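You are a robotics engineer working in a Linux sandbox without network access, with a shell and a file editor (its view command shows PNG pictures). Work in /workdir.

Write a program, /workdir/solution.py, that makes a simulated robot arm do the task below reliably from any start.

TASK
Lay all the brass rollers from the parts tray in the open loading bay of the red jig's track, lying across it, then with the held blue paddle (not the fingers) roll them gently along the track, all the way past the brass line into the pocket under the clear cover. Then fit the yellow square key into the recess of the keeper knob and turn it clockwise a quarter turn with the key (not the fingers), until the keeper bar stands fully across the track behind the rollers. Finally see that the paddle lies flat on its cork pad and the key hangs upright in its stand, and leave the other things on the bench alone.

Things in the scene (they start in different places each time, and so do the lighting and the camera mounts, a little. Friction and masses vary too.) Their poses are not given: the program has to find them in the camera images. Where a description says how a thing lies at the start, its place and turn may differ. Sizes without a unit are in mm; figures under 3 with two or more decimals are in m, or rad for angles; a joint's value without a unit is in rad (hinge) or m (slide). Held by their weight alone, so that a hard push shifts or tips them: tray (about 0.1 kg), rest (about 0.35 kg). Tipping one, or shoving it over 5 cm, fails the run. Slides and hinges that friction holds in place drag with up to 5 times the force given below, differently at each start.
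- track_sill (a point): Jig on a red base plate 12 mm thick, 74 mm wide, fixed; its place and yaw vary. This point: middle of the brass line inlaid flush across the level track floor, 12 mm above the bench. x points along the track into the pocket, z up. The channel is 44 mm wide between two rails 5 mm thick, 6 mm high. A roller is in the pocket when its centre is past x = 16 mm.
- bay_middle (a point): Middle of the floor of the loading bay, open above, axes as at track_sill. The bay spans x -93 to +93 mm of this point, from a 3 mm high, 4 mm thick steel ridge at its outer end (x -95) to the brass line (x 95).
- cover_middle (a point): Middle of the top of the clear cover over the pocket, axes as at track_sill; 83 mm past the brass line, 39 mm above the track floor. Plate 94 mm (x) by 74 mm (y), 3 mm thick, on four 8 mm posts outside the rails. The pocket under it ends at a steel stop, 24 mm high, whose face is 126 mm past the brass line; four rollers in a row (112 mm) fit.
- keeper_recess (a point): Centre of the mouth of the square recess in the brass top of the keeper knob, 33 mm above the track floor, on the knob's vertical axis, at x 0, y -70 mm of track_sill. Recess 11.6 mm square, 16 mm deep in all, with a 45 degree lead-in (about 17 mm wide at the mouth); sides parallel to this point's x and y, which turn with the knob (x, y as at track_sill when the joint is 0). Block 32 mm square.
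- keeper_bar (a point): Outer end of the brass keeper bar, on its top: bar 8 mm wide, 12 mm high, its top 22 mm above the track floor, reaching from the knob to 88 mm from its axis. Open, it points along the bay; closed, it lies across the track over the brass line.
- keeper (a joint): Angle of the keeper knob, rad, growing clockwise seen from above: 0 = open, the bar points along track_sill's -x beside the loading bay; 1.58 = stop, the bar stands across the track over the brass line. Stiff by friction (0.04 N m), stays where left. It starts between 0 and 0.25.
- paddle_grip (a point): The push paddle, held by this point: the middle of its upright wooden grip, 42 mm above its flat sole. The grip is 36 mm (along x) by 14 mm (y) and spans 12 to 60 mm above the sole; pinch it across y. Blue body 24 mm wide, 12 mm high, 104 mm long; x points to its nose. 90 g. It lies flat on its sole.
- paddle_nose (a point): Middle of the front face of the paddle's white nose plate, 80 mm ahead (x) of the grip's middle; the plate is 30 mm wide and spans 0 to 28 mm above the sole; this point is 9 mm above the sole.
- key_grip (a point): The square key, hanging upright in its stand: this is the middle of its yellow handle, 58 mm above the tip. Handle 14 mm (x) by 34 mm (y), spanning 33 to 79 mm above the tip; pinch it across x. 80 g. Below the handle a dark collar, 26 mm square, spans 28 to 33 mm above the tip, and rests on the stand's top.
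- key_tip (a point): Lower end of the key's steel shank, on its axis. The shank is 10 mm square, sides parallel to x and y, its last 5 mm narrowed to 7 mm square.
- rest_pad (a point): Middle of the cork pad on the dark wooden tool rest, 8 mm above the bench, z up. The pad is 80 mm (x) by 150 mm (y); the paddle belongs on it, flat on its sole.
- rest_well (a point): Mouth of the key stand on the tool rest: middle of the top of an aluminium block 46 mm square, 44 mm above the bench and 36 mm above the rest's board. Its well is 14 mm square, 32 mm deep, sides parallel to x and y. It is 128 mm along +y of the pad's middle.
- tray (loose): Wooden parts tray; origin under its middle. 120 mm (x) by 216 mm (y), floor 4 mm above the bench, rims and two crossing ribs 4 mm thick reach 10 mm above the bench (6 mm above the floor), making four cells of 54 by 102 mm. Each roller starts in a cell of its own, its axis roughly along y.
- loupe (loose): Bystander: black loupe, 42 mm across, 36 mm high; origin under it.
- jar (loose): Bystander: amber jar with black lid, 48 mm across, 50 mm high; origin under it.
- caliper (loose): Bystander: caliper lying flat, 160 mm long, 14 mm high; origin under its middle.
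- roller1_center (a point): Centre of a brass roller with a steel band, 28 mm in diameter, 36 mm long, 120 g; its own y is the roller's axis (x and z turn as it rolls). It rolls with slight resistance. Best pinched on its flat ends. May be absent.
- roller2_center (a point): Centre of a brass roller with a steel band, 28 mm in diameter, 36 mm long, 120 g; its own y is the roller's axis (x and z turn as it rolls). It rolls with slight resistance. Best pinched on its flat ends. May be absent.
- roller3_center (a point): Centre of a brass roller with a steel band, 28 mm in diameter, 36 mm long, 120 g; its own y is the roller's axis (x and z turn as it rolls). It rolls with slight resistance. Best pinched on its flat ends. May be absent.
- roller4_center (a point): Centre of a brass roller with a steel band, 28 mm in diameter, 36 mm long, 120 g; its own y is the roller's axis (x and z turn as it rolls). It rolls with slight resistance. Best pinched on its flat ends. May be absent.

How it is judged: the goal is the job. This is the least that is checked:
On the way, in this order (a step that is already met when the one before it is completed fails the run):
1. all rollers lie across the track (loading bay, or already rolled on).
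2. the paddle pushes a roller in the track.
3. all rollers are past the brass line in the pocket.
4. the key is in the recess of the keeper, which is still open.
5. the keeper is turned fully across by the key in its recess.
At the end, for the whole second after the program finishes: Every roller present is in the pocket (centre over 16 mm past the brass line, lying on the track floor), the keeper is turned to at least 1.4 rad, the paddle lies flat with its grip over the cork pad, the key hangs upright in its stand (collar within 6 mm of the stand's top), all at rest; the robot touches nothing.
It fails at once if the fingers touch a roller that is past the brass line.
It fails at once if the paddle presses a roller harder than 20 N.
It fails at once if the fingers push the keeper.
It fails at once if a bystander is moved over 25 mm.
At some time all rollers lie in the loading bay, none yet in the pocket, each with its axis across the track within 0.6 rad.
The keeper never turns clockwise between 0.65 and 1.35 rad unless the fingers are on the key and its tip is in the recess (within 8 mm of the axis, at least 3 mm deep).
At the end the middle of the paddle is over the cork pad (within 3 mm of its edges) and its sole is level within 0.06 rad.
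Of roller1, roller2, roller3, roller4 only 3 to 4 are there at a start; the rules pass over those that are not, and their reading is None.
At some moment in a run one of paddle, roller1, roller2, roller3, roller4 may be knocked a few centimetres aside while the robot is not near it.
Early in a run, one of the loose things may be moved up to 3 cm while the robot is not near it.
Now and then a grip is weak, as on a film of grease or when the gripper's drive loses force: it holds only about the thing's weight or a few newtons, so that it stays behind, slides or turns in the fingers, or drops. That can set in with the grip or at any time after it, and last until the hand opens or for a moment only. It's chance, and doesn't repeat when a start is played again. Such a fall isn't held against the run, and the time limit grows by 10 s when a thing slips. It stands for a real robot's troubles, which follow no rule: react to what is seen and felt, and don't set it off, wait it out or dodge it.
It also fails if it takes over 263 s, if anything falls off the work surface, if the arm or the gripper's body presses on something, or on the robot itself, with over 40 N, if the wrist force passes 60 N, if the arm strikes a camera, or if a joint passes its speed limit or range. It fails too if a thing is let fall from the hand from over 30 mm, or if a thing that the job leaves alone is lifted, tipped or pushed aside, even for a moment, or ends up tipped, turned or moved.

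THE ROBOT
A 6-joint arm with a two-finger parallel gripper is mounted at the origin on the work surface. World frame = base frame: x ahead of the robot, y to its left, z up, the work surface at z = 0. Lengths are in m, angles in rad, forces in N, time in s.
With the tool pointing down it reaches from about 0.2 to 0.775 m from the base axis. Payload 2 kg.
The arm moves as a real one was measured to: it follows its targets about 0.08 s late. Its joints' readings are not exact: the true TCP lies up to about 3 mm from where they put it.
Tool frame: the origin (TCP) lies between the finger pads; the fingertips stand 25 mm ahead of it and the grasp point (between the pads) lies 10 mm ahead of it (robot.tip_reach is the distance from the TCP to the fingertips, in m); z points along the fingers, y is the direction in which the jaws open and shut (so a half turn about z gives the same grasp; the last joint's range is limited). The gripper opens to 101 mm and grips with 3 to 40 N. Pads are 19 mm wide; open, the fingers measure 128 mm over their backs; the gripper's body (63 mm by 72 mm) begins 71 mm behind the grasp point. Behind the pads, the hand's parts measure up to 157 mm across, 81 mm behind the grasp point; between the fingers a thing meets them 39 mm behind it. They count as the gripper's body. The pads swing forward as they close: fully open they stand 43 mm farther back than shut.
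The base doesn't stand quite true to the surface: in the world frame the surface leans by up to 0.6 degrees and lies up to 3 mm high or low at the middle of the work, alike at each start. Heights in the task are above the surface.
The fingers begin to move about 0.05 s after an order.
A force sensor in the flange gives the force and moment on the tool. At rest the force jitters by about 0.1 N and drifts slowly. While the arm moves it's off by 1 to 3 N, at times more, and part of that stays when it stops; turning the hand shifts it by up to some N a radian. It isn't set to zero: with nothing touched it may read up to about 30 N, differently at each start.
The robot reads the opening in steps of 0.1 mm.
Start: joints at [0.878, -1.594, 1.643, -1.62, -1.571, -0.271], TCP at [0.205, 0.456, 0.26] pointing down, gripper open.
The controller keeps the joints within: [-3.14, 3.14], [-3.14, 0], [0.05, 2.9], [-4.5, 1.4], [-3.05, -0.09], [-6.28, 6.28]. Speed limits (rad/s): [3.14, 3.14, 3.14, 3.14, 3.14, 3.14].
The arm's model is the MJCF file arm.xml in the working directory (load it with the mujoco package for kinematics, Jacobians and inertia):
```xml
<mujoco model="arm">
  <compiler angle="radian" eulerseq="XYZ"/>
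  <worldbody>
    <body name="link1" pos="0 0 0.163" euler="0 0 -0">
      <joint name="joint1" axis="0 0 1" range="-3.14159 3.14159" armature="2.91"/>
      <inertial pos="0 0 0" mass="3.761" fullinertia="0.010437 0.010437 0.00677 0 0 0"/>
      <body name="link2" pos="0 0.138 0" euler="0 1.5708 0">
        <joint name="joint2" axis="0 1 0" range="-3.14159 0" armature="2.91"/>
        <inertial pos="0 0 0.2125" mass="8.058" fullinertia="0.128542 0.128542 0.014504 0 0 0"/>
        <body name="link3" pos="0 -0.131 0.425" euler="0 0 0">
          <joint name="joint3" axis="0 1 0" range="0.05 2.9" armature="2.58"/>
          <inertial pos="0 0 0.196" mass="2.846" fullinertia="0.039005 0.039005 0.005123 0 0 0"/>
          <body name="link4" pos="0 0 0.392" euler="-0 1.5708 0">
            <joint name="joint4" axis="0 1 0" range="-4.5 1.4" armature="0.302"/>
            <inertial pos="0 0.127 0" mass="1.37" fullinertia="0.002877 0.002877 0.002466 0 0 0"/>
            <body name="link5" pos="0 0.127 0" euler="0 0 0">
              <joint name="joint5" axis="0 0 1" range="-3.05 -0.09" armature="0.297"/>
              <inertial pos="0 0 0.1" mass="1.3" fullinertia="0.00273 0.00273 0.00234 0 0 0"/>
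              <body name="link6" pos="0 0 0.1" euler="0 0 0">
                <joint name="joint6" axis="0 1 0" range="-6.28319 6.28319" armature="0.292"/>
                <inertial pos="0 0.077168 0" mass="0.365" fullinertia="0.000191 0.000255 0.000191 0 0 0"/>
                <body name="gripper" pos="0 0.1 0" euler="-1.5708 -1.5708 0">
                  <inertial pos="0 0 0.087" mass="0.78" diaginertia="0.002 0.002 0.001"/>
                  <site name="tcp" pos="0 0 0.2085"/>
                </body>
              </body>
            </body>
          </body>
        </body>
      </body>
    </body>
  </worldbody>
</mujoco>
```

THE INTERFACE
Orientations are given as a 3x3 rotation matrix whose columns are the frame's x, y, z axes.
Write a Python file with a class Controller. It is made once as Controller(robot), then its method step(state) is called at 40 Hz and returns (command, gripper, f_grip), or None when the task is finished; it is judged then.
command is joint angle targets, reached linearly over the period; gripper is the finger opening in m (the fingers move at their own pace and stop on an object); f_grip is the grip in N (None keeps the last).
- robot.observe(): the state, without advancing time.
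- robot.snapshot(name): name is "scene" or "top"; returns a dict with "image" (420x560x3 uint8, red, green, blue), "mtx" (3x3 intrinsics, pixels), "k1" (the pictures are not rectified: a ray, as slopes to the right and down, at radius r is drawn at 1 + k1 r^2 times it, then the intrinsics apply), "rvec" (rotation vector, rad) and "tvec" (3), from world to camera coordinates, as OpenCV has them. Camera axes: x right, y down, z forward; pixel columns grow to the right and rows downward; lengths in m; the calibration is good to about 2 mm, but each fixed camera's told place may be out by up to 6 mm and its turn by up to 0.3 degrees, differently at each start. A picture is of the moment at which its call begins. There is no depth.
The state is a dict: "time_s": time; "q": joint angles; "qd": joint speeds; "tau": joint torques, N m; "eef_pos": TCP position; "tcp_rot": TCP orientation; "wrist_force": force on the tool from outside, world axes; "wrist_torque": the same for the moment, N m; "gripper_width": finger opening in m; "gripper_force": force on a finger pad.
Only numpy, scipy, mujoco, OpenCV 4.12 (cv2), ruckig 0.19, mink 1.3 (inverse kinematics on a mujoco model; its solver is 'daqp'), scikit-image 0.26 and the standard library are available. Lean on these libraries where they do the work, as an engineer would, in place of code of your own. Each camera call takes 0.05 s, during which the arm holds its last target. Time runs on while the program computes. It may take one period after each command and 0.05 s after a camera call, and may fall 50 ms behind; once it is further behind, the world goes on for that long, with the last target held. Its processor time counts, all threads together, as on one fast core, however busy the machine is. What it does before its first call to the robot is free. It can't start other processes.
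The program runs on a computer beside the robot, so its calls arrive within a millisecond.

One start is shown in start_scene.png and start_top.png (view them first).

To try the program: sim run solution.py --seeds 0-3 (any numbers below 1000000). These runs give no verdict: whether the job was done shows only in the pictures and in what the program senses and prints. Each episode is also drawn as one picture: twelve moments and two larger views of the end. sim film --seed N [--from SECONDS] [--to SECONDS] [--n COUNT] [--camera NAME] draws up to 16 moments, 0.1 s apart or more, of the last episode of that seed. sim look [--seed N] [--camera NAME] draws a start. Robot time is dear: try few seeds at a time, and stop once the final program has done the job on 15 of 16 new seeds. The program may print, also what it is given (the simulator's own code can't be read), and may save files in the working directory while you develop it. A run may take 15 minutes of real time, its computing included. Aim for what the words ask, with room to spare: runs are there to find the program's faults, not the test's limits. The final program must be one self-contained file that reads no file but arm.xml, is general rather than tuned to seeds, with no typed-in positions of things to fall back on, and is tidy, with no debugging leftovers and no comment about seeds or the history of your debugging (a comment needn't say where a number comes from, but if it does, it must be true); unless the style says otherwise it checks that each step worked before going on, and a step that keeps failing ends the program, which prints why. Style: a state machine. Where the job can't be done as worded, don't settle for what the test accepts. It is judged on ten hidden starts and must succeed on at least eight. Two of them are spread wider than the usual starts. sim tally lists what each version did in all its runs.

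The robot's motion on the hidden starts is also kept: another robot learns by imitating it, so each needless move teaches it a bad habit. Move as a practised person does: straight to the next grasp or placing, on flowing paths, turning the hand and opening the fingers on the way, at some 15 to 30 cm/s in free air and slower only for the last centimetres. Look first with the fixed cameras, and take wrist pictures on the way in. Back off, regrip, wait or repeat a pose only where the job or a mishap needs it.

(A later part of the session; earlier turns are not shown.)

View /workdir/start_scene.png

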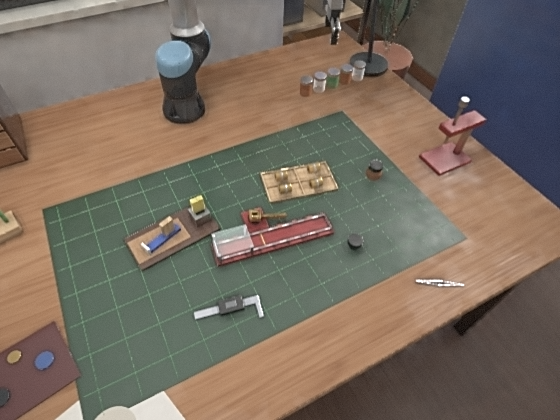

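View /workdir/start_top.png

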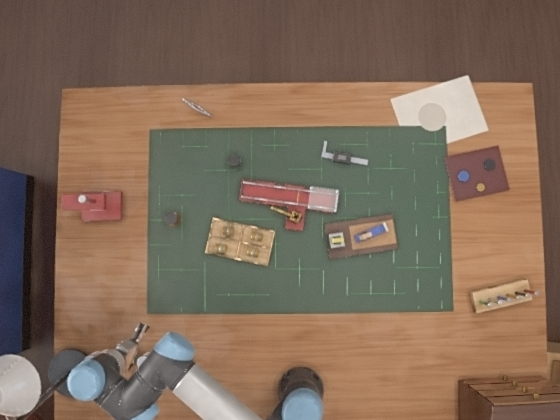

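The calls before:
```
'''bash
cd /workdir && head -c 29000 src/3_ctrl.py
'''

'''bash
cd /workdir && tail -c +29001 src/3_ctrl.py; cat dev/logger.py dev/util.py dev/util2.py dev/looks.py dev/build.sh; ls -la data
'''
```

```text
# ---------------------------------------------------------------- paths

CRUISE, BRISK, CAREFUL, ACCELERATION = 0.29, 0.16, 0.04, 0.9
METRIC = np.array([1, 1, 1, 0.13, 0.3])  # metres that one unit of x, y, z, yaw and pitch counts for


def timed_path(points, speeds, rounding=0.09):
    """Hand values for each period along straight legs with rounded corners, from rest to rest,
    and the leg that each lies on. speeds holds each leg's limit."""
    points = np.array(points) * METRIC
    lengths = np.linalg.norm(np.diff(points, axis=0), axis=1)
    legs = np.flatnonzero(lengths > 1e-5)
    if not len(legs):
        return [(points[-1] / METRIC, len(speeds) - 1)]
    directions = (points[legs + 1] - points[legs]) / lengths[legs, None]
    corner = np.r_[False, (directions[1:] * directions[:-1]).sum(1) < 0.9999, False]
    cut = np.minimum(rounding, lengths[legs] / np.where(corner[1:] & corner[:-1], 2, 1))
    curve, leg_of = [points[0]], [legs[0]]
    for k, leg in enumerate(legs):
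        end = points[leg + 1] - directions[k] * cut[k] * corner[k + 1]
        steps = int(np.linalg.norm(end - curve[-1]) / (0.5 * MM) + 0.99)
        curve += list(np.linspace(curve[-1], end, max(steps, 2) + 1)[1:]) if steps else []
        leg_of += [leg] * (len(curve) - len(leg_of))
        if corner[k + 1]:
            u = np.linspace(0, 1, 3 + int((cut[k] + cut[k + 1]) / MM))[1:, None]
            onward = points[leg + 1] + directions[k + 1] * cut[k + 1]
            curve += list((1 - u) ** 2 * end + 2 * u * (1 - u) * points[leg + 1] + u ** 2 * onward)
            leg_of += [leg if v < 0.5 else legs[k + 1] for v in u[:, 0]]
    curve, leg_of = np.array(curve), np.array(leg_of)
    ds = np.linalg.norm(np.diff(curve, axis=0), axis=1)
    bend = np.linalg.norm(np.diff(np.diff(curve, axis=0) / ds[:, None], axis=0), axis=1) / ds[1:]
    limit = np.r_[0, np.minimum(np.array(speeds)[leg_of[1:-1]] ** 2, 1.3 * ACCELERATION / (bend + 1e-6)), 0]
    ramp = 2 * ACCELERATION * np.r_[0, np.cumsum(ds)]
    v = np.sqrt(np.maximum(0, np.minimum(np.minimum.accumulate(limit - ramp) + ramp,
                                         np.minimum.accumulate((limit + ramp)[::-1])[::-1] - ramp)))
    t = np.r_[0, np.cumsum(2 * ds / (v[1:] + v[:-1]))]
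    ticks = np.arange(-1, t[-1] / DT + 3) * DT
    index = np.mean([np.interp(ticks + k * DT, t, np.arange(len(t))) for k in (-2, -1, 0, 1, 2)], axis=0)
    samples = np.array([np.interp(index, np.arange(len(t)), column) for column in curve.T]).T / METRIC
    return list(zip(samples, leg_of[index.round().astype(int)]))


def raised(h, dz):
    return h + (0, 0, dz, 0, 0)


def deadband(value, width):
    return value - np.clip(value, -width, width)


# ---------------------------------------------------------------- the job

class Mishap(Exception):
    """A step went wrong in a way that can be put right."""


class WeakGrip(Mishap):
    """The grip gave way while the thing was still over the place it was taken from."""


@dataclass
class Grasp:
    """A way to pinch the thing at T."""
    kind: Kind
    T: np.ndarray
    hand: np.ndarray
    width: float
    opening: float
    proper: bool    # whether the thing can be used as it will be held, or must be set down and taken again
    roomy: bool


class Controller:
    """The state machine. A state is a generator that yields once for each period and returns the next state."""

    MOST_MISHAPS, MOST_VISITS = 4, 10  # for any one state

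    def __init__(self, robot):
        self.robot, self.arm = robot, Arm()
        self.scene = Scene(self.arm)
        self.script = self.run()
        self.state = self.q = self.target = self.force = self.usual_force = self.width = None
        self.opening, self.grip_force = 0.1, 20
        self.held = None        # the Grasp in use
        self.in_hand = None     # the held thing's pose in the hand
        self.firm = None        # the opening and the pad force when the grip was made
        self.lift_off = 0.0     # how far the hand must rise before it may move sideways
        self.back_off = []      # points to pass before it rises
        self.wanted = None      # where to look for something that is lost, and what
        self.tail_up = False    # whether the paddle must come in over something behind the bay
        self.interrupted = None

    def step(self, state):
        self.state = state
        self.force, self.width = np.asarray(state["wrist_force"]), state["gripper_width"]
        if self.q is None:
            self.q, self.usual_force = np.array(state["q"]), self.force
            self.target = hand_values(self.arm.hand(self.q), 0)
        self.usual_force = self.usual_force + 0.1 * (self.force - self.usual_force)
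        try:
            next(self.script)
            q = self.arm.solve(self.q, hand_pose(self.target))
            if q is None or np.abs(q - self.q).max() > 2.9 * DT:
                raise Failure("the arm can't follow the path")
        except StopIteration:
            return None
        except Failure as failure:
            self.say(f"stopped: {failure}")
            return None
        self.q = q
        return q, self.opening, self.grip_force

    def run(self):
        visits, mishaps, state = Counter(), Counter(), self.first_look
        while state:
            name = state.__name__
            visits[name] += 1
            if visits[name] > self.MOST_VISITS:
                raise Failure(f"{name} doesn't get the job any further")
            try:
                state = yield from state()
            except Mishap as mishap:
                self.say(f"{name}: {mishap}")
                mishaps[name] += 1
                if mishaps[name] > self.MOST_MISHAPS:
                    raise Failure(f"{name} keeps failing: {mishap}") from None
                self.interrupted = state
                state = self.regrip if isinstance(mishap, WeakGrip) else self.recover
        self.say(f"done: {self.scene.count} rollers are in the pocket, the keeper is closed and the tools are back")

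    def say(self, text):
        print(f"[{self.state['time_s']:6.1f} s] {text}")

    # -- sensing

    def look(self):
        shots = {name: self.robot.snapshot(name) for name in ("top", "scene")}
        state = self.robot.observe()
        self.scene.update(shots, state["q"], state["gripper_width"])

    def actual(self):
        return hand_values(self.arm.hand(self.state["q"]), self.target[3])

    def wrench(self):
        return np.r_[self.force, self.state["wrist_torque"]]

    def zero_wrench(self):
        """Holds still for a moment and returns the mean force and moment."""
        readings = []
        for _ in range(3):
            yield
            readings.append(self.wrench())
        return np.mean(readings, axis=0)

    def force_on_key(self, zero):
        """The force on the key's tip. Its level part is worked out from the moments, which are steadier."""
        wrench = self.wrench() - zero
        hand = hand_pose(self.target)
        x, y, z = apply(hand @ self.in_hand, (0, 0, -0.055)) - apply(hand, (0, 0, 0.25))
        return np.array([(wrench[4] + x * wrench[2]) / z, (y * wrench[2] - wrench[3]) / z, wrench[2]])

    def check_held(self):
        if not self.held:
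            return
        width, force = self.firm
        if self.width < width - 0.004:
            raise Mishap(f"the {self.held.kind.name} slipped out of the fingers")
        offset = self.target - self.held.hand
        if self.state["gripper_force"] < 0.55 * force and np.abs(offset[:2]).max() < 0.002 and offset[2] < 0.025:
            if abs(offset[3]) < 0.05:
                raise WeakGrip(f"the grip on the {self.held.kind.name} gave way")

    # -- moving

    def wait(self, seconds):
        for _ in range(round(seconds / DT)):
            yield

    def move(self, points, speeds, opening=None, open_from=0, touch=8.0):
        """Follows a path. Returns False if it was cut short because the hand met something."""
        start_force, pace = self.force, np.zeros(5)
        for h, leg in timed_path([self.target, *points], speeds):
            try:
                self.check_held()
            except Mishap:
                for share in (0.75, 0.5, 0.25):
                    self.target = self.target + share * pace
                    yield
                raise
            limit = touch if speeds[leg] < BRISK else 14.0
            if np.linalg.norm(self.force - self.usual_force) > limit or np.linalg.norm(self.force - start_force) > 22:
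                self.target = self.actual() - pace
                yield from self.wait(0.15)
                return False
            if opening is not None and leg >= open_from:
                self.opening = opening
            self.target, pace = h, h - self.target
            yield
        yield from self.wait(0.05)
        return True

    def hang(self, h):
        """The fingertips and the corners of the held thing, from the TCP, with the hand turned as in h."""
        points = [(x, y, -tip_reach(0.014)) for x in (-0.01, 0.01) for y in (-0.03, 0, 0.03)]
        if self.held:
            points = np.vstack([points, apply(self.in_hand, self.held.kind.shape.corners)])
        return apply(hand_pose(np.r_[0, 0, 0, h[3:]]), points)

    def travel(self, goal, straight=0.0, slow=0.0, speed=CAREFUL, opening=None):
        """Rises, crosses over everything in between and comes down on the goal: the last stretch straight, the very
        last slowly. Returns False if the hand met something on its way straight down."""
        if self.arm.solve(self.q, hand_pose(goal)) is None:
            raise Failure("the place is out of reach")
        first, out, self.back_off, self.lift_off = self.back_off, self.lift_off, [], 0.0
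        start = first[-1] if first else self.target
        swept = np.vstack([self.hang(h) + np.r_[h[:2], 0] for h in np.linspace(start, goal, 12)])
        level = self.scene.height_near(swept, self.held and self.held.kind) + 0.02 - swept[:, 2].min()
        level = max(level, goal[2] + straight + 0.012)
        if start[2] > level + 0.03 and not out:
            route = [raised(goal, level + 0.03 - goal[2])]
        else:
            level = max(level, start[2] + out + 0.012)
            route = [raised(start, out), raised(start, level - start[2]), raised(goal, level - goal[2])]
        points = [*first, *route, raised(goal, straight), raised(goal, slow), goal]
        speeds = [0.06] * len(first) + [BRISK, CRUISE, CRUISE][-len(route):] + [CRUISE, BRISK, speed]
        if (yield from self.move(points, speeds, opening, len(first) + (len(route) > 1))):
            return True
        if np.linalg.norm((self.target - goal)[:2]) > 0.003 or self.target[2] > goal[2] + straight:
            raise Mishap("the hand met something on its way")
        return False

    # -- holding

    def plan_grasp(self, kind, T):
        """The most ordinary way to pinch the thing at T that leaves the hand room."""
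        up = np.array([0, 0, 1.0])
        if kind is not A_ROLLER:
            axis = kind.axis if abs(T[2, kind.axis]) < 0.7 else 1 - kind.axis
            upright = axis == kind.axis and T[2, 2] > 0.93
            ways = [(T, axis, T[:3, 2] + (0 if upright else up), upright)]
            gaps = (0.026, 0.014)
        elif abs(T[2, 1]) > 0.7:
            turned = [pose(*T[:3, 3], yaw) @ rigid((np.pi / 2, 0, 0)) for yaw in np.arange(8) * np.pi / 4]
            ways, gaps = [(U, 0, U[:3, 2] + up, False) for U in turned], (0.018,)
        else:
            ways = [(T @ rigid((0, lean, 0)), 1, up + np.tan(lean) * T[:3, 0], True) for lean in (0, 0.45, -0.45)]
            ways, gaps = ways + [(T, 0, up, False)], (0.018, 0.010)
        options = []
        for U, axis, back, proper in ways:
            width = kind.widths[axis]
            yaw = self.target[3] + wrap(heading(U, axis) - np.pi / 2 - self.target[3], np.pi)
            yaw -= np.pi * np.sign(yaw) * (abs(yaw) > 3.6)
            pitch = np.arctan2(back[0] * np.cos(yaw) + back[1] * np.sin(yaw), back[2])
            back = hand_pose(np.r_[0, 0, 0, yaw, pitch])[:3, 2]
            depth = min(kind.depth, (U[2, 3] - self.scene.floor_at(U[:3, 3]) - 0.003 - 0.0095 * abs(np.sin(pitch))) / back[2])
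            for shallower in (0, 0.004):
                h = np.r_[U[:3, 3] + back * (tip_reach(width) - depth + shallower), yaw, pitch]
                if self.arm.solve(self.q, hand_pose(h)) is None:
                    continue
                for gap in gaps:
                    points = apply(hand_pose(h), np.vstack([hand_points(width + gap), hand_points(width)]))
                    room = self.scene.clearance(points, T)
                    grasp = Grasp(kind, U, h, width, width + gap, proper, proper and not options and room > 0.002)
                    if room > 0.0015:
                        return grasp
                    options.append((room, grasp))
        room, grasp = max(options, key=lambda option: option[0], default=(-1, None))
        if room < -0.004:
            raise Failure(f"the fingers can't get at the {kind.name}")
        return grasp

    def rise_over(self, grasp):
        """How far the hand must rise from the grasp for the fingertips to clear the thing."""
        top = apply(grasp.T, grasp.kind.shape.corners)[:, 2].max()
        return top + 0.003 - apply(hand_pose(grasp.hand), hand_points(grasp.width))[:, 2].min()

    def carrying(self, T, symmetry=2 * np.pi, yaw=None):
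        """Hand values that bring the held thing to T, or to T turned by a multiple of symmetry, with the hand's yaw
        as near as may be to this one."""
        yaw = self.target[3] if yaw is None else yaw
        options = [hand_values(nudged(T, 0, 0, turn) @ inverse(self.in_hand), yaw)
                   for turn in np.arange(0, 6.2, symmetry)]
        options.sort(key=lambda h: abs(h[3] - yaw))
        return next((h for h in options if self.arm.solve(self.q, hand_pose(h)) is not None), options[0])

    def reach_for(self, grasp):
        straight = self.rise_over(grasp)
        slow, speed = (min(straight, 0.018), 0.05) if grasp.roomy else (straight + 0.02, 0.03)
        if not (yield from self.travel(grasp.hand, max(straight, slow), slow, speed, grasp.opening)):
            raise Mishap(f"the fingers met something beside the {grasp.kind.name}")

    def close_on(self, grasp):
        """Closes the fingers, and looks at the track meanwhile."""
        self.opening, self.grip_force = 0.0, grasp.kind.force
        yield from self.wait(0.125)
        self.look()
        self.scene.read_track()
        before = None
        for _ in range(40):
            yield
            if before is not None and abs(self.width - before) < 0.0002:
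                break
            before = self.width
        self.lift_off = self.rise_over(grasp)
        if abs(self.width - grasp.width) > 0.003:
            self.opening, self.wanted = grasp.opening, (grasp.T[:3, 3], grasp.kind)
            yield from self.wait(0.3)
            raise Mishap(f"the fingers closed to {before / MM:.0f} mm, not on the {grasp.kind.name}")
        self.held, self.firm = grasp, (self.width, self.state["gripper_force"])
        self.in_hand = inverse(hand_pose(grasp.hand)) @ grasp.T
        self.lift_off = 0.031 if grasp.kind is THE_KEY else 0.012

    def let_go(self, gap):
        """Opens the fingers by gap, and looks at the bench meanwhile. Returns the thing's pose."""
        T, kind = hand_pose(self.target) @ self.in_hand, self.held.kind
        self.lift_off = self.rise_over(Grasp(kind, T, self.target, self.held.width, 0, True, True))
        self.opening, self.held = self.firm[0] + gap, None
        if kind is not A_ROLLER:
            setattr(self.scene, kind.name, T)
        yield from self.wait(0.125)
        self.look()
        yield
        return T

    def check_grip(self):
        """Looks at the held tool and takes note of how it sits. Returns how far it has swung."""
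        self.look()
        seen = self.scene.in_hand(self.held.kind, self.in_hand)
        change = seen @ inverse(self.in_hand)
        if seen is not self.in_hand:
            self.say(f"the {self.held.kind.name} has moved in the fingers")
        self.in_hand = seen
        return abs(np.arctan2(change[0, 2], change[2, 2]))

    def press_in(self, floor):
        """Lowers the key to this height of the hand, giving way to side forces. Returns how far it stops short."""
        zero = yield from self.zero_wrench()
        lowest, stuck = self.target[2], 0.0
        while self.target[2] > floor and stuck < 1.0:
            self.check_held()
            force = self.force_on_key(zero)
            side = np.clip(deadband(force[:2], 0.4) * 0.001, -0.008, 0.008)
            down = 0.02 * np.clip(1 - deadband(force[2], 2.5) / 6, -0.5, 1)
            self.target = self.target + np.r_[side, -down, 0, 0] * DT
            lowest, stuck = (self.target[2], 0.0) if self.target[2] < lowest - 0.0005 else (lowest, stuck + DT)
            yield
        return max(self.target[2] - floor, 0.0)

    def feel_in(self, mouth, depth, enough):
        """Puts the key this deep into the hole at these hand values, feeling around if it lands beside it."""
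        for dx, dy in ((0, 0), (4, 0), (-4, 0), (0, 4), (0, -4), (8, 0), (-8, 0)):
            above = mouth + np.r_[apply(pose(yaw=mouth[3]), (dx * MM, dy * MM, 0.002)), 0, 0]
            if dx or dy:
                yield from self.move([raised(self.target, above[2] - self.target[2]), above], [0.06] * 2, touch=20)
            elif np.abs(above - self.target).max() > 0.0005:
                yield from self.move([above], [0.08])
            if depth - (yield from self.press_in(mouth[2] - depth)) > enough:
                return
        raise Mishap("the key won't go in")

    # -- states

    def choose(self):
        """The state that the job needs next."""
        scene = self.scene
        if scene.missing() > 0 or (scene.loose and not any(roller.sure for roller in scene.loose)):
            self.wanted = (scene.tray[:3, 3] if scene.loose else scene.jig[:3, 3], A_ROLLER)
            return self.survey
        if scene.loose or scene.crooked():
            return self.pick_roller
        if not scene.pocketed():
            return self.pick_key if scene.keeper > 0.35 else self.pick_paddle
        if not scene.paddle_home():
            return self.pick_paddle
        if scene.keeper < 1.45 or not scene.key_home():
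            return self.pick_key
        return self.final_check

    def first_look(self):
        self.look()
        self.scene.discover()
        yield
        return self.first_approach

    def next_roller(self):
        scene = self.scene
        poses = [scene.jig @ T for T in scene.crooked()] or [roller.T for roller in scene.loose if roller.sure]
        return min(poses, key=lambda T: apart(T, scene.jig @ pose(-0.09)))

    def first_approach(self):
        """Stops above the first roller to see the wrist near the work, which trues the cameras for the grasp."""
        grasp = self.plan_grasp(A_ROLLER, self.next_roller())
        yield from self.travel(raised(grasp.hand, 0.06), opening=grasp.opening)
        self.look()
        self.scene.calibrate()
        self.scene.read_loose()
        return self.choose()

    def pick_roller(self):
        scene, T = self.scene, self.next_roller()
        grasp = self.plan_grasp(A_ROLLER, T)
        if np.abs((grasp.hand - self.target)[:2]).max() < 0.012 and grasp.roomy and not self.lift_off:
            if not (yield from self.move([raised(grasp.hand, 0.025), raised(grasp.hand, 0.018), grasp.hand],
                                         [BRISK, BRISK, 0.05], grasp.opening)):
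                raise Mishap("the fingers met something beside the roller")
        else:
            yield from self.reach_for(grasp)
        scene.loose = [roller for roller in scene.loose if roller.T is not T]
        scene.track = [U for U in scene.track if apart(scene.jig @ U, T) > 0.01]
        yield from self.close_on(grasp)
        if len(scene.cap_sightings) < 6:
            scene.calibrate()
        return self.lay_roller if grasp.proper else self.turn_roller_over

    def lay_roller(self):
        scene = self.scene
        slot = pose(scene.free_slot(), 0, RADIUS)
        goal = self.carrying(scene.jig @ slot @ pose(z=0.0003), np.pi)
        landed = not (yield from self.travel(goal, 0.028, 0.012, 0.04))
        if landed:
            self.say(f"the roller touched down {(self.target - goal)[2] / MM:.0f} mm early")
        yield from self.let_go(0.010)
        scene.track.append(slot)
        scene.calibrate()
        scene.read_loose()
        return self.choose()

    def turn_roller_over(self):
        """Lays a roller that couldn't be pinched on its ends in a free cell of the tray."""
        scene = self.scene
        cells = [scene.tray @ pose(x, y, 0.005 + RADIUS) for x in (-0.029, 0.029) for y in (-0.053, 0.053)]
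        cell = max(cells, key=lambda T: min([apart(T, roller.T) for roller in scene.loose] + [0.1]))
        yield from self.travel(self.carrying(cell, np.pi), 0.03, 0.03, 0.03)
        yield from self.let_go(0.010)
        self.wanted = (cell[:3, 3], A_ROLLER)
        return self.survey

    def pick_paddle(self):
        scene = self.scene
        if not scene.locate(THE_PADDLE):
            self.wanted = (scene.paddle[:3, 3], THE_PADDLE)
            return self.survey
        grasp = self.plan_grasp(THE_PADDLE, scene.paddle.copy())
        yield from self.reach_for(grasp)
        yield from self.close_on(grasp)
        scene.calibrate()
        if scene.missing() > 0 or scene.crooked():
            yield from self.let_go(0.02)
            return self.choose()
        if not grasp.proper or scene.pocketed():
            return self.return_paddle
        self.tail_up = scene.blocked_behind_bay(self.push_start() - 0.11)
        return self.push

    def push_start(self):
        return min(T[0, 3] for T in self.scene.track) - RADIUS - 0.009

    def push(self):
        """Rolls the row into the pocket, with the paddle's sole just clear of the ridge."""
        scene = self.scene

        def nose_at(x, tilt=0.0):
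            return self.carrying(scene.jig @ rigid((0, tilt, 0), (x, 0, 0.0055)) @ pose(-NOSE, 0, SOLE))

        tilt = 0.4 * self.tail_up
        start = self.push_start() - 0.02 * np.sin(tilt)
        yield from self.travel(raised(nose_at(start, tilt), 0.045))
        swing = self.check_grip()
        places = scene.track_places("scene")
        if swing > 0.2 or self.in_hand[2, 3] < self.held_height() - 0.012:
            return self.return_paddle
        if places is not None and len(places):
            start = min(start, places.min() - RADIUS - 0.005)
        end = min(0.126 - 2 * RADIUS * scene.count - 0.002, 0.033)
        route = [raised(nose_at(start, tilt), 0.03), raised(nose_at(start, tilt), 0.01), nose_at(start, tilt)]
        if not (yield from self.move(route, [BRISK, 0.1, 0.05])):
            raise Mishap("the paddle came down on something")
        route = [nose_at(max(start, -0.12), 0.7 * tilt), nose_at(max(start, -0.07))] * self.tail_up
        route += [nose_at(max(start, end - 0.012)), nose_at(end)]
        yield from self.move(route, [0.07] * (len(route) - 1) + [0.02], touch=5)
        self.back_off = [self.target - np.r_[0.01 * scene.jig[:3, 0], 0, 0]]
        self.lift_off = 0.025
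        return self.return_paddle

    def held_height(self):
        return self.held.kind.depth - tip_reach(self.held.width)

    def return_paddle(self):
        scene = self.scene

        def on_pad():
            places = [scene.rest @ pose(0, 0, SOLE + 0.0003, yaw) @ pose(-0.025) for yaw in (np.pi / 2, -np.pi / 2)]
            return min((self.carrying(T) for T in places), key=lambda h: abs(h[3] - self.target[3]))

        yield from self.travel(raised(on_pad(), 0.035))
        self.check_grip()
        goal = on_pad()
        yield from self.move([raised(goal, 0.02), raised(goal, 0.008), goal], [BRISK, 0.1, 0.03], touch=6)
        yield from self.let_go(0.02)
        scene.paddle = pose(*scene.paddle[:2, 3], 0.008 + SOLE, heading(scene.paddle))
        if not scene.read_track():
            self.wanted = (scene.jig[:3, 3], A_ROLLER)
            return self.survey
        return self.choose()

    def keeper_goal(self):
        return KEEPER_STOP if self.scene.pocketed() else 0.0

    def pick_key(self):
        scene = self.scene
        if scene.key_home():
            scene.follow_rest()
        if not scene.locate(THE_KEY):
            self.wanted = (scene.key[:3, 3], THE_KEY)
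            return self.survey
        well, recess = scene.key_seats()
        in_recess = scene.key_in(recess)
        if in_recess or scene.key_home():
            seat = recess if in_recess else well
            scene.key = seat @ pose(yaw=np.pi / 2 * round((heading(scene.key) - heading(seat)) / (np.pi / 2)))
        grasp = self.plan_grasp(THE_KEY, scene.key.copy())
        yield from self.reach_for(grasp)
        yield from self.close_on(grasp)
        if not grasp.proper or abs(scene.keeper - self.keeper_goal()) < (0.13 if scene.pocketed() else 0.35):
            return self.return_key
        return self.turn_key if in_recess else self.insert_key

    def insert_key(self):
        scene = self.scene
        # The hand winds back on its way, so that the turn leaves it as it was.
        yaw = self.target[3] + self.keeper_goal() - scene.keeper
        yield from self.travel(raised(self.carrying(scene.knob() @ MOUTH, np.pi / 2, yaw), 0.03))
        self.check_grip()
        scene.calibrate()
        places = scene.track_places("scene")
        if self.keeper_goal() and places is not None and len(places) and places.min() < 0.012:
            self.say("a roller has come back out of the pocket")
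            return self.return_key
        yield from self.feel_in(self.carrying(scene.knob() @ MOUTH, np.pi / 2), RECESS_DEPTH - 0.0015, 0.0115)
        return self.turn_key

    def turn_key(self):
        """Turns the key about its own axis, giving way to side forces, until the keeper's stop is felt."""
        scene, goal = self.scene, self.keeper_goal()
        sense, due = np.sign(goal - scene.keeper), abs(goal - scene.keeper) + 0.17  # with the key's play
        zero = yield from self.zero_wrench()
        angle, rate, drag = 0.0, 0.0, 0.0
        while angle < due + 0.2 and self.width < self.firm[0] + 0.004:
            self.check_held()
            torque = sense * (self.wrench() - zero)[5]
            if torque > (0.5 if angle < due - 0.2 else min(drag + 0.12, 0.5)):
                break
            if angle < due - 0.2:
                drag += 0.15 * (torque - drag)
            rate = min(rate + 4 * DT, 1.2, 0.3 + 4 * max(due - 0.05 - angle, 0))
            angle += rate * DT
            side = np.clip(deadband(self.force_on_key(zero)[:2], 1.0) * 0.001, -0.008, 0.008) * DT
            key = nudged(hand_pose(self.target) @ self.in_hand, *side, -sense * rate * DT)
            self.target = hand_values(key @ inverse(self.in_hand), self.target[3])
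            yield
        yield from self.move([self.target + (0, 0, 0, 0.15 * sense, 0)], [0.1], touch=20)
        self.look()
        scene.keeper = goal
        scene.read_keeper([scene.views["scene"]])
        if abs(scene.keeper - goal) > 0.13:
            raise WeakGrip(f"the keeper stopped at {scene.keeper:.2f} rad")
        self.lift_off = RECESS_DEPTH + 0.004
        return self.return_key

    def return_key(self):
        scene = self.scene
        mouth = self.carrying(scene.rest @ WELL @ pose(z=WELL_DEPTH), np.pi / 2)
        if self.held.proper:
            yield from self.travel(raised(mouth, 0.002), 0.026, 0.026, 0.06)
        else:
            yield from self.travel(raised(mouth, 0.03))
        yield from self.feel_in(mouth, WELL_DEPTH - 0.0005, 0.009)
        yield from self.let_go(0.026)
        well = scene.rest @ WELL
        scene.key = well @ pose(yaw=np.pi / 2 * round((heading(scene.key) - heading(well)) / (np.pi / 2)))
        scene.read_track()
        scene.read_keeper()
        return self.choose()

    def final_check(self):
        """Lifts the hand clear and sees that everything is as it should be."""
        scene = self.scene
        if self.lift_off:
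            yield from self.move([raised(self.target, self.lift_off + 0.035)], [BRISK])
            self.lift_off = 0.0
        self.look()
        scene.read_keeper()
        for kind in (THE_PADDLE, THE_KEY):
            if not scene.locate(kind):
                self.wanted = (getattr(scene, kind.name)[:3, 3], kind)
                return self.survey
        if not scene.read_track():
            self.wanted = (scene.jig[:3, 3], A_ROLLER)
            return self.survey
        state = self.choose()
        return None if state == self.final_check else state

    # -- states that put things right

    def regrip(self):
        """Lets the thing down where it is and takes it afresh."""
        grasp, in_recess = self
```

```text
.held, self.interrupted == self.turn_key
        if in_recess:
            grasp.hand = self.target
            grasp.T = hand_pose(self.target) @ self.in_hand
        self.held = None
        yield from self.move([grasp.hand], [CAREFUL], touch=5)
        self.opening = grasp.width + 0.012
        yield from self.wait(0.3)
        yield from self.move([grasp.hand], [CAREFUL])
        yield from self.close_on(grasp)
        return self.interrupted

    def recover(self):
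        """After a bump, backs off and tries again; after a loss, goes to look for the thing."""
        yield from self.wait(0.3)
        grasp, self.held, self.back_off = self.held, None, []
        if grasp and self.width > 0.005:
            yield from self.move([raised(self.target, 0.03)], [0.08], touch=20)
            self.held = grasp
            if grasp.kind is A_ROLLER:
                return self.interrupted
            self.check_grip()
            return self.return_paddle if self.interrupted == self.push else self.interrupted
        kind = grasp.kind if grasp else {self.pick_paddle: THE_PADDLE, self.pick_key: THE_KEY}.get(self.interrupted, A_ROLLER)
        self.wanted = (np.r_[self.target[:2], 0.02], kind)
        self.lift_off = 0.04 if self.target[2] < 0.1 else 0.01
        return self.survey

    def vantage(self, point, radius):
        """The nearest place for the hand from which it hides nothing around the point from either camera."""
        places = [np.r_[x, y, 0.15, self.target[3], 0] for x in np.arange(0.28, 0.7, 0.08) for y in np.arange(-0.4, 0.41, 0.08)]
        places.sort(key=lambda h: np.linalg.norm((h - self.target)[:2]))
        for h in places:
            q = self.arm.solve(self.q, hand_pose(h))
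            if q is not None and all(Sight(camera, self.arm, q, 0.05).shows(point, radius)
                                     for camera in self.scene.cameras.values()):
                return h
        return np.r_[0.25, 0.3 * np.sign(self.target[1]), 0.2, self.target[3], 0]

    def survey(self):
        """Steps aside, no further than needed, to find what is wanted."""
        scene, (point, kind) = self.scene, self.wanted
        for attempt in range(4):
            place = self.vantage(point, 0.06) if attempt == 0 else \
                np.r_[0.25, 0.33 * np.sign(self.target[1]) * (-1 if attempt == 2 else 1), 0.2, self.target[3], 0]
            yield from self.travel(place, opening=0.05)
            self.look()
            scene.read_keeper()
            scene.read_track()
            found = {tool: scene.locate(tool) for tool in (THE_PADDLE, THE_KEY) if tool is kind or attempt}
            scene.read_loose(everywhere=True)
            if found.get(kind, True) and scene.missing() <= 0 and all(r.sure for r in scene.loose[:1]):
                return self.choose()
        raise Failure(f"the {kind.name} is nowhere to be seen")


import pickle as _pk, time as _tm
_Base = Controller
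class Controller(_Base):
    def __init__(s, robot):
        super().__init__(robot); s._log=[]; s._n=0; s._id=_tm.time_ns(); s.current=''; s._f=open('data/log_%d.pkl'%s._id,'wb')
        np.set_printoptions(precision=2,suppress=True,linewidth=170)
        upd=s.scene.update
        def update(shots,q,w):
            s._put('look',dict(t=s.state['time_s'],cur=s._where(),q=q,w=w,shots=shots,held=s.held and s.held.kind.name,grasp=s.in_hand,bel=s._bel())); upd(shots,q,w)
        s.scene.update=update
    def _bel(s):
        S=s.scene; return dict({k:getattr(S,k) for k in 'jig rest tray paddle key keeper track count calibration'.split()},loose=[r.T for r in S.loose])
    def _put(s,k,v): _pk.dump((k,v),s._f); s._f.flush()
    def _where(s):
        import sys
        f=s.script.gi_frame; return f.f_locals.get('name','') if f else 'end'
    def say(s,t):
        s._put('say',(s.state['time_s'],t)); super().say(t)
    def press_in(s,floor):
        a=s.target.copy(); t=s.state['time_s']; r=yield from super().press_in(floor); print('   press_in short %.1f shift'%(r*1e3),(s.target-a)[:2]*1e3,'%.1f s'%(s.state['time_s']-t)); s._a=a; return r
    def turn_key(s):
        r=yield from super().turn_key(); print('   turned, keeper %.2f shift'%s.scene.keeper,(s.target-s._a)[:2]*1e3); return r
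    def step(s,st):
        if not s._n: print('id',s._id)
        s._n+=1
        r=super().step(st); w=s._where()
        if w!=s.current: s._log.append('%s@%.0f'%(w,st['time_s'])); s.current=w
        s._put('tick',(st,s.target.copy(),s.opening,w))
        if r is None:
            s._put('end',s._bel()); S=s.scene; print(' '.join(s._log).replace('_roller','R')); print('   end: keeper %.2f track'%S.keeper,[round(T[0,3]*1e3) for T in S.track],'paddle',(inverse(S.rest)@S.paddle)[:3,3]*1e3)
        return r
import pickle,glob,cv2,numpy as np,time,sys
sys.path.insert(0,'/workdir/dev')
np.set_printoptions(precision=2,suppress=True,linewidth=170)
def caps(): return [pickle.load(open(f,'rb')) for f in sorted(glob.glob('/workdir/data/cap_*'))]
def ortho(cam,img,T,xr,yr,z=0,res=.0005):
    X,Y=np.meshgrid(np.arange(*xr,res),np.arange(yr[1],yr[0],-res))
    P=np.dstack([X,Y,X*0+z])@T[:3,:3].T+T[:3,3]
    uv=cam.project(P).astype(np.float32)
    return cv2.remap(img,uv,None,cv2.INTER_CUBIC)
def sheet(ims,n,path):
    h=max(i.shape[0] for i in ims);w=max(i.shape[1] for i in ims)
    ims=[cv2.copyMakeBorder(np.clip(i,0,255).astype(np.uint8),0,h-i.shape[0]+2,0,w-i.shape[1]+2,0) for i in ims]
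    while len(ims)%n: ims.append(ims[0]*0)
    cv2.imwrite(path,np.vstack([np.hstack(ims[i:i+n]) for i in range(0,len(ims),n)])[...,::-1])
def overlay(cam,img,items,k=5,m=8):
    uv=np.vstack([cam.project(apply(T,s.corners)) for s,T in items]);lo=np.clip(uv.min(0)-m,0,(550,410)).astype(int);hi=np.clip(uv.max(0)+m,lo+4,(560,420)).astype(int)
    L=draw(cam,items,(*lo,*hi));im=cv2.resize(img[lo[1]:hi[1],lo[0]:hi[0]],None,fx=k,fy=k,interpolation=cv2.INTER_CUBIC)
    L=cv2.resize(L,im.shape[1::-1],interpolation=cv2.INTER_NEAREST_EXACT)
    e=(L!=np.roll(L,1,0))|(L!=np.roll(L,1,1));im[e]=im[e]*.5+np.array([0,127,127]);return im
exec(''.join(open(f).read() for f in sorted(glob.glob('/workdir/src/*.py'))))
ARM=Arm()
def runs(): return sorted(glob.glob('/workdir/data/run_*'))
def load(f): return pickle.load(open(f,'rb'))
def cam_of(R,n,cal=None):
    c=Camera.__new__(Camera);c.__dict__.update(R['cams'][n])
    if cal is not None:c.correct(cal[:6] if n=='top' else cal[6:12])
    return c
def views_of(R,L,final=True): return {n:View(cam_of(R,n,None if final else L['cal']),L['rgb'][n],ARM,L['q'],L['w']) for n in L['rgb']}
def trace(R,t0,t1,k=2):
    f0=None
    for st,h,o,cur in R['log'][::k]:
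        if t0<=st['time_s']<=t1:
            w=np.r_[st['wrist_force'],st['wrist_torque']];f0=w if f0 is None else f0
            a=hand_values(ARM.hand(st['q']),h[3])
            print('%.2f'%st['time_s'],cur,h[:3]*1e3,h[3:],(a-h)[:3]*1e3,w-f0,'%.1f %.1f'%(st['gripper_width']*1e3,st['gripper_force']))
def replay(R):
    Ls=R['looks'];S=Scene(ARM);S.cameras={n:cam_of(R,n,np.zeros(12)) for n in ('top','scene')}
    if 'bench' not in R:
        for c in S.cameras.values(): c.told=c.told@inverse(rigid((-0.0035,0.0079,0),(0,0,0.0037)))@BENCH;c.correct(np.zeros(6))
    for i,L in enumerate(Ls):
        S.views={n:View(S.cameras[n],L['rgb'][n],ARM,L['q'],L['w']) for n in L['rgb']};S.q=L['q'];S.width=L['w']
        if i==0:S.discover()
        else:S.sight_cap();S.calibrate()
        yield S,L
from util import *
def logs(): return sorted(glob.glob('/workdir/data/log_*'))
def read(f):
    if isinstance(f,int): f=logs()[f] if abs(f)<1e6 else '/workdir/data/log_%d.pkl'%f
    R=dict(look=[],tick=[],say=[],end=[]);h=open(f,'rb')
    while True:
        try:k,v=pickle.load(h)
        except Exception:break
        R[k].append(v)
    R['log']=R['tick'];return R
def scene_at(R,i,after=True):
    "scene with the pictures of look i and the beliefs held just before it (or after it)"
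    S=Scene(ARM);L=R['look'][0];S.update(L['shots'],L['q'],L['w']);S.first_views=dict(S.views)
    L=R['look'][i];b=(R['look'][i+1]['bel'] if i+1<len(R['look']) else (R['end'] or [L['bel']])[0]) if after else L['bel']
    for k,v in b.items(): setattr(S,k,v)
    for c,x in zip(S.cameras.values(),S.calibration[:12].reshape(2,6)):c.correct(x)
    S.update(L['shots'],L['q'],L['w']);S.loose=[S.loose_roller(T) for T in b['loose']];return S
def rgb(R,i,n): return R['look'][i]['shots'][n]['image']
from util2 import *
R=read(int(sys.argv[1]));ims=[];t0,t1=float(sys.argv[2]),float(sys.argv[3]);k=float(sys.argv[4]) if len(sys.argv)>4 else 2.2
for i,L in enumerate(R['look']):
  if t0<=L['t']<=t1:
    S=scene_at(R,i);print(i,round(L['t'],1),L['cur'],'keeper %.2f'%S.keeper,[(round(T[0,3]*1e3),round(T[1,3]*1e3),round(float(heading(T)),2)) for T in S.track],[(*np.round(r.T[:3,3]*1e3).tolist(),round(float(heading(r.T)),2)) for r in S.loose])
    for n,v in S.views.items():
        im=rgb(R,i,n);c=v.camera.project(np.array([.55,0,0.03])).astype(int);w=(c[0]-125,c[1]-75,c[0]+125,c[1]+65)
        im=cv2.resize(im[w[1]:w[3],w[0]:w[2]],None,fx=k,fy=k,interpolation=cv2.INTER_CUBIC)
        it=[(Shape(drum(14,18,BRASS,0),plain=True),T) for T in S.roller_poses()]+[(PADDLE,S.paddle),(SEATED_KEY,S.key),(KEEPER,S.knob()),(Shape(box(-60,60,-108,108,9,10,WOOD,-1),plain=True),S.tray)]
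        l=cv2.resize(draw(v.camera,it,w),im.shape[1::-1],interpolation=cv2.INTER_NEAREST_EXACT);e=(l!=np.roll(l,1,0))|(l!=np.roll(l,1,1));im[e]=im[e]*.4+np.array([0,150,150])
        cv2.putText(im,'%d %.1f %s'%(i,L['t'],L['cur']),(3,14),0,.5,(255,255,0));ims.append(im)
sheet(ims,4,'/tmp/a.png')
cd /workdir; cat src/*.py > solution.py; cat solution.py dev/logger.py $1 > dev/run.py
total 548984
drwxr-xr-x 2 agent agent     4096 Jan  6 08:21 .
drwxr-xr-x 6 agent agent     4096 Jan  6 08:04 ..
-rw-r--r-- 1 agent agent  4236142 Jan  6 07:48 cap_1799221733427302544.pkl
-rw-r--r-- 1 agent agent  4236142 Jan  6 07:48 cap_1799221733519029540.pkl
-rw-r--r-- 1 agent agent  4236142 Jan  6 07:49 cap_1799221741270424894.pkl
-rw-r--r-- 1 agent agent  4236142 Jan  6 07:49 cap_1799221741270535774.pkl
-rw-r--r-- 1 agent agent  4236142 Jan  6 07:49 cap_1799221741505001542.pkl
-rw-r--r-- 1 agent agent  4236142 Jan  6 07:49 cap_1799221741534253793.pkl
-rw-r--r-- 1 agent agent  4236142 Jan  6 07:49 cap_1799221744979948187.pkl
-rw-r--r-- 1 agent agent  4236142 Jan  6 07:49 cap_1799221745204234708.pkl
-rw-r--r-- 1 agent agent  4236142 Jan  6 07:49 cap_1799221745426141806.pkl
-rw-r--r-- 1 agent agent  4236142 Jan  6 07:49 cap_1799221745852483431.pkl
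-rw-r--r-- 1 agent agent  4236142 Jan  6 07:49 cap_1799221748975987306.pkl
-rw-r--r-- 1 agent agent  4236142 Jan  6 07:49 cap_1799221749168975664.pkl
-rw-r--r-- 1 agent agent  4236142 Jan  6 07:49 cap_1799221749174048787.pkl
-rw-r--r-- 1 agent agent  4236142 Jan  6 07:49 cap_1799221749795392092.pkl
-rw-r--r-- 1 agent agent  4236142 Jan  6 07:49 cap_1799221752949696538.pkl
-rw-r--r-- 1 agent agent  4236142 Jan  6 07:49 cap_1799221752961937446.pkl
-rw-r--r-- 1 agent agent  4236142 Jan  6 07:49 cap_1799221752987152515.pkl
-rw-r--r-- 1 agent agent  4236142 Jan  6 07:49 cap_1799221753611784241.pkl
-rw-r--r-- 1 agent agent  4236142 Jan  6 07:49 cap_1799221756700071610.pkl
-rw-r--r-- 1 agent agent  4236142 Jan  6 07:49 cap_1799221756700502851.pkl
-rw-r--r-- 1 agent agent  4236142 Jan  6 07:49 cap_1799221756842308642.pkl
-rw-r--r-- 1 agent agent  4236142 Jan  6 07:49 cap_1799221757420816226.pkl
-rw-r--r-- 1 agent agent  4236142 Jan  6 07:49 cap_1799221759710315613.pkl
-rw-r--r-- 1 agent agent  4236142 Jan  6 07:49 cap_1799221759928093459.pkl
-rw-r--r-- 1 agent agent     3050 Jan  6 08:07 ev_1799222811656333873.pkl
-rw-r--r-- 1 agent agent 28124546 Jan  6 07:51 exp_1799221905723427230.pkl
-rw-r--r-- 1 agent agent 28124546 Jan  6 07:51 exp_1799221905757809645.pkl
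-rw-r--r-- 1 agent agent    11896 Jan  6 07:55 init.pkl
-rw-r--r-- 1 agent agent    15825 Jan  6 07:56 init2.pkl
-rw-r--r-- 1 agent agent 41744406 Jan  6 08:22 log_1799223694603729516.pkl
-rw-r--r-- 1 agent agent 57807046 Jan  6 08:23 log_1799223694635333949.pkl
-rw-r--r-- 1 agent agent 38741820 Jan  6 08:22 log_1799223694672943295.pkl
-rw-r--r-- 1 agent agent 67108864 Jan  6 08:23 log_1799223694781848273.pkl
-rw-r--r-- 1 agent agent 25123990 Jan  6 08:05 run_1799222696972177975.pkl
-rw-r--r-- 1 agent agent 22089071 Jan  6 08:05 run_1799222696973959336.pkl
-rw-r--r-- 1 agent agent 34107139 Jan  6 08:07 run_1799222811656333873.pkl
-rw-r--r-- 1 agent agent 14677195 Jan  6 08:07 run_1799222811657064094.pkl
-rw-r--r-- 1 agent agent 23511650 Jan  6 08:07 run_1799222811668459582.pkl
-rw-r--r-- 1 agent agent    73256 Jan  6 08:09 sets.pkl
-rw-r--r-- 1 agent agent 39548800 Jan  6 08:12 trays.pkl
-rw-r--r-- 1 agent agent 39548837 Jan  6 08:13 trays2.pkl
```

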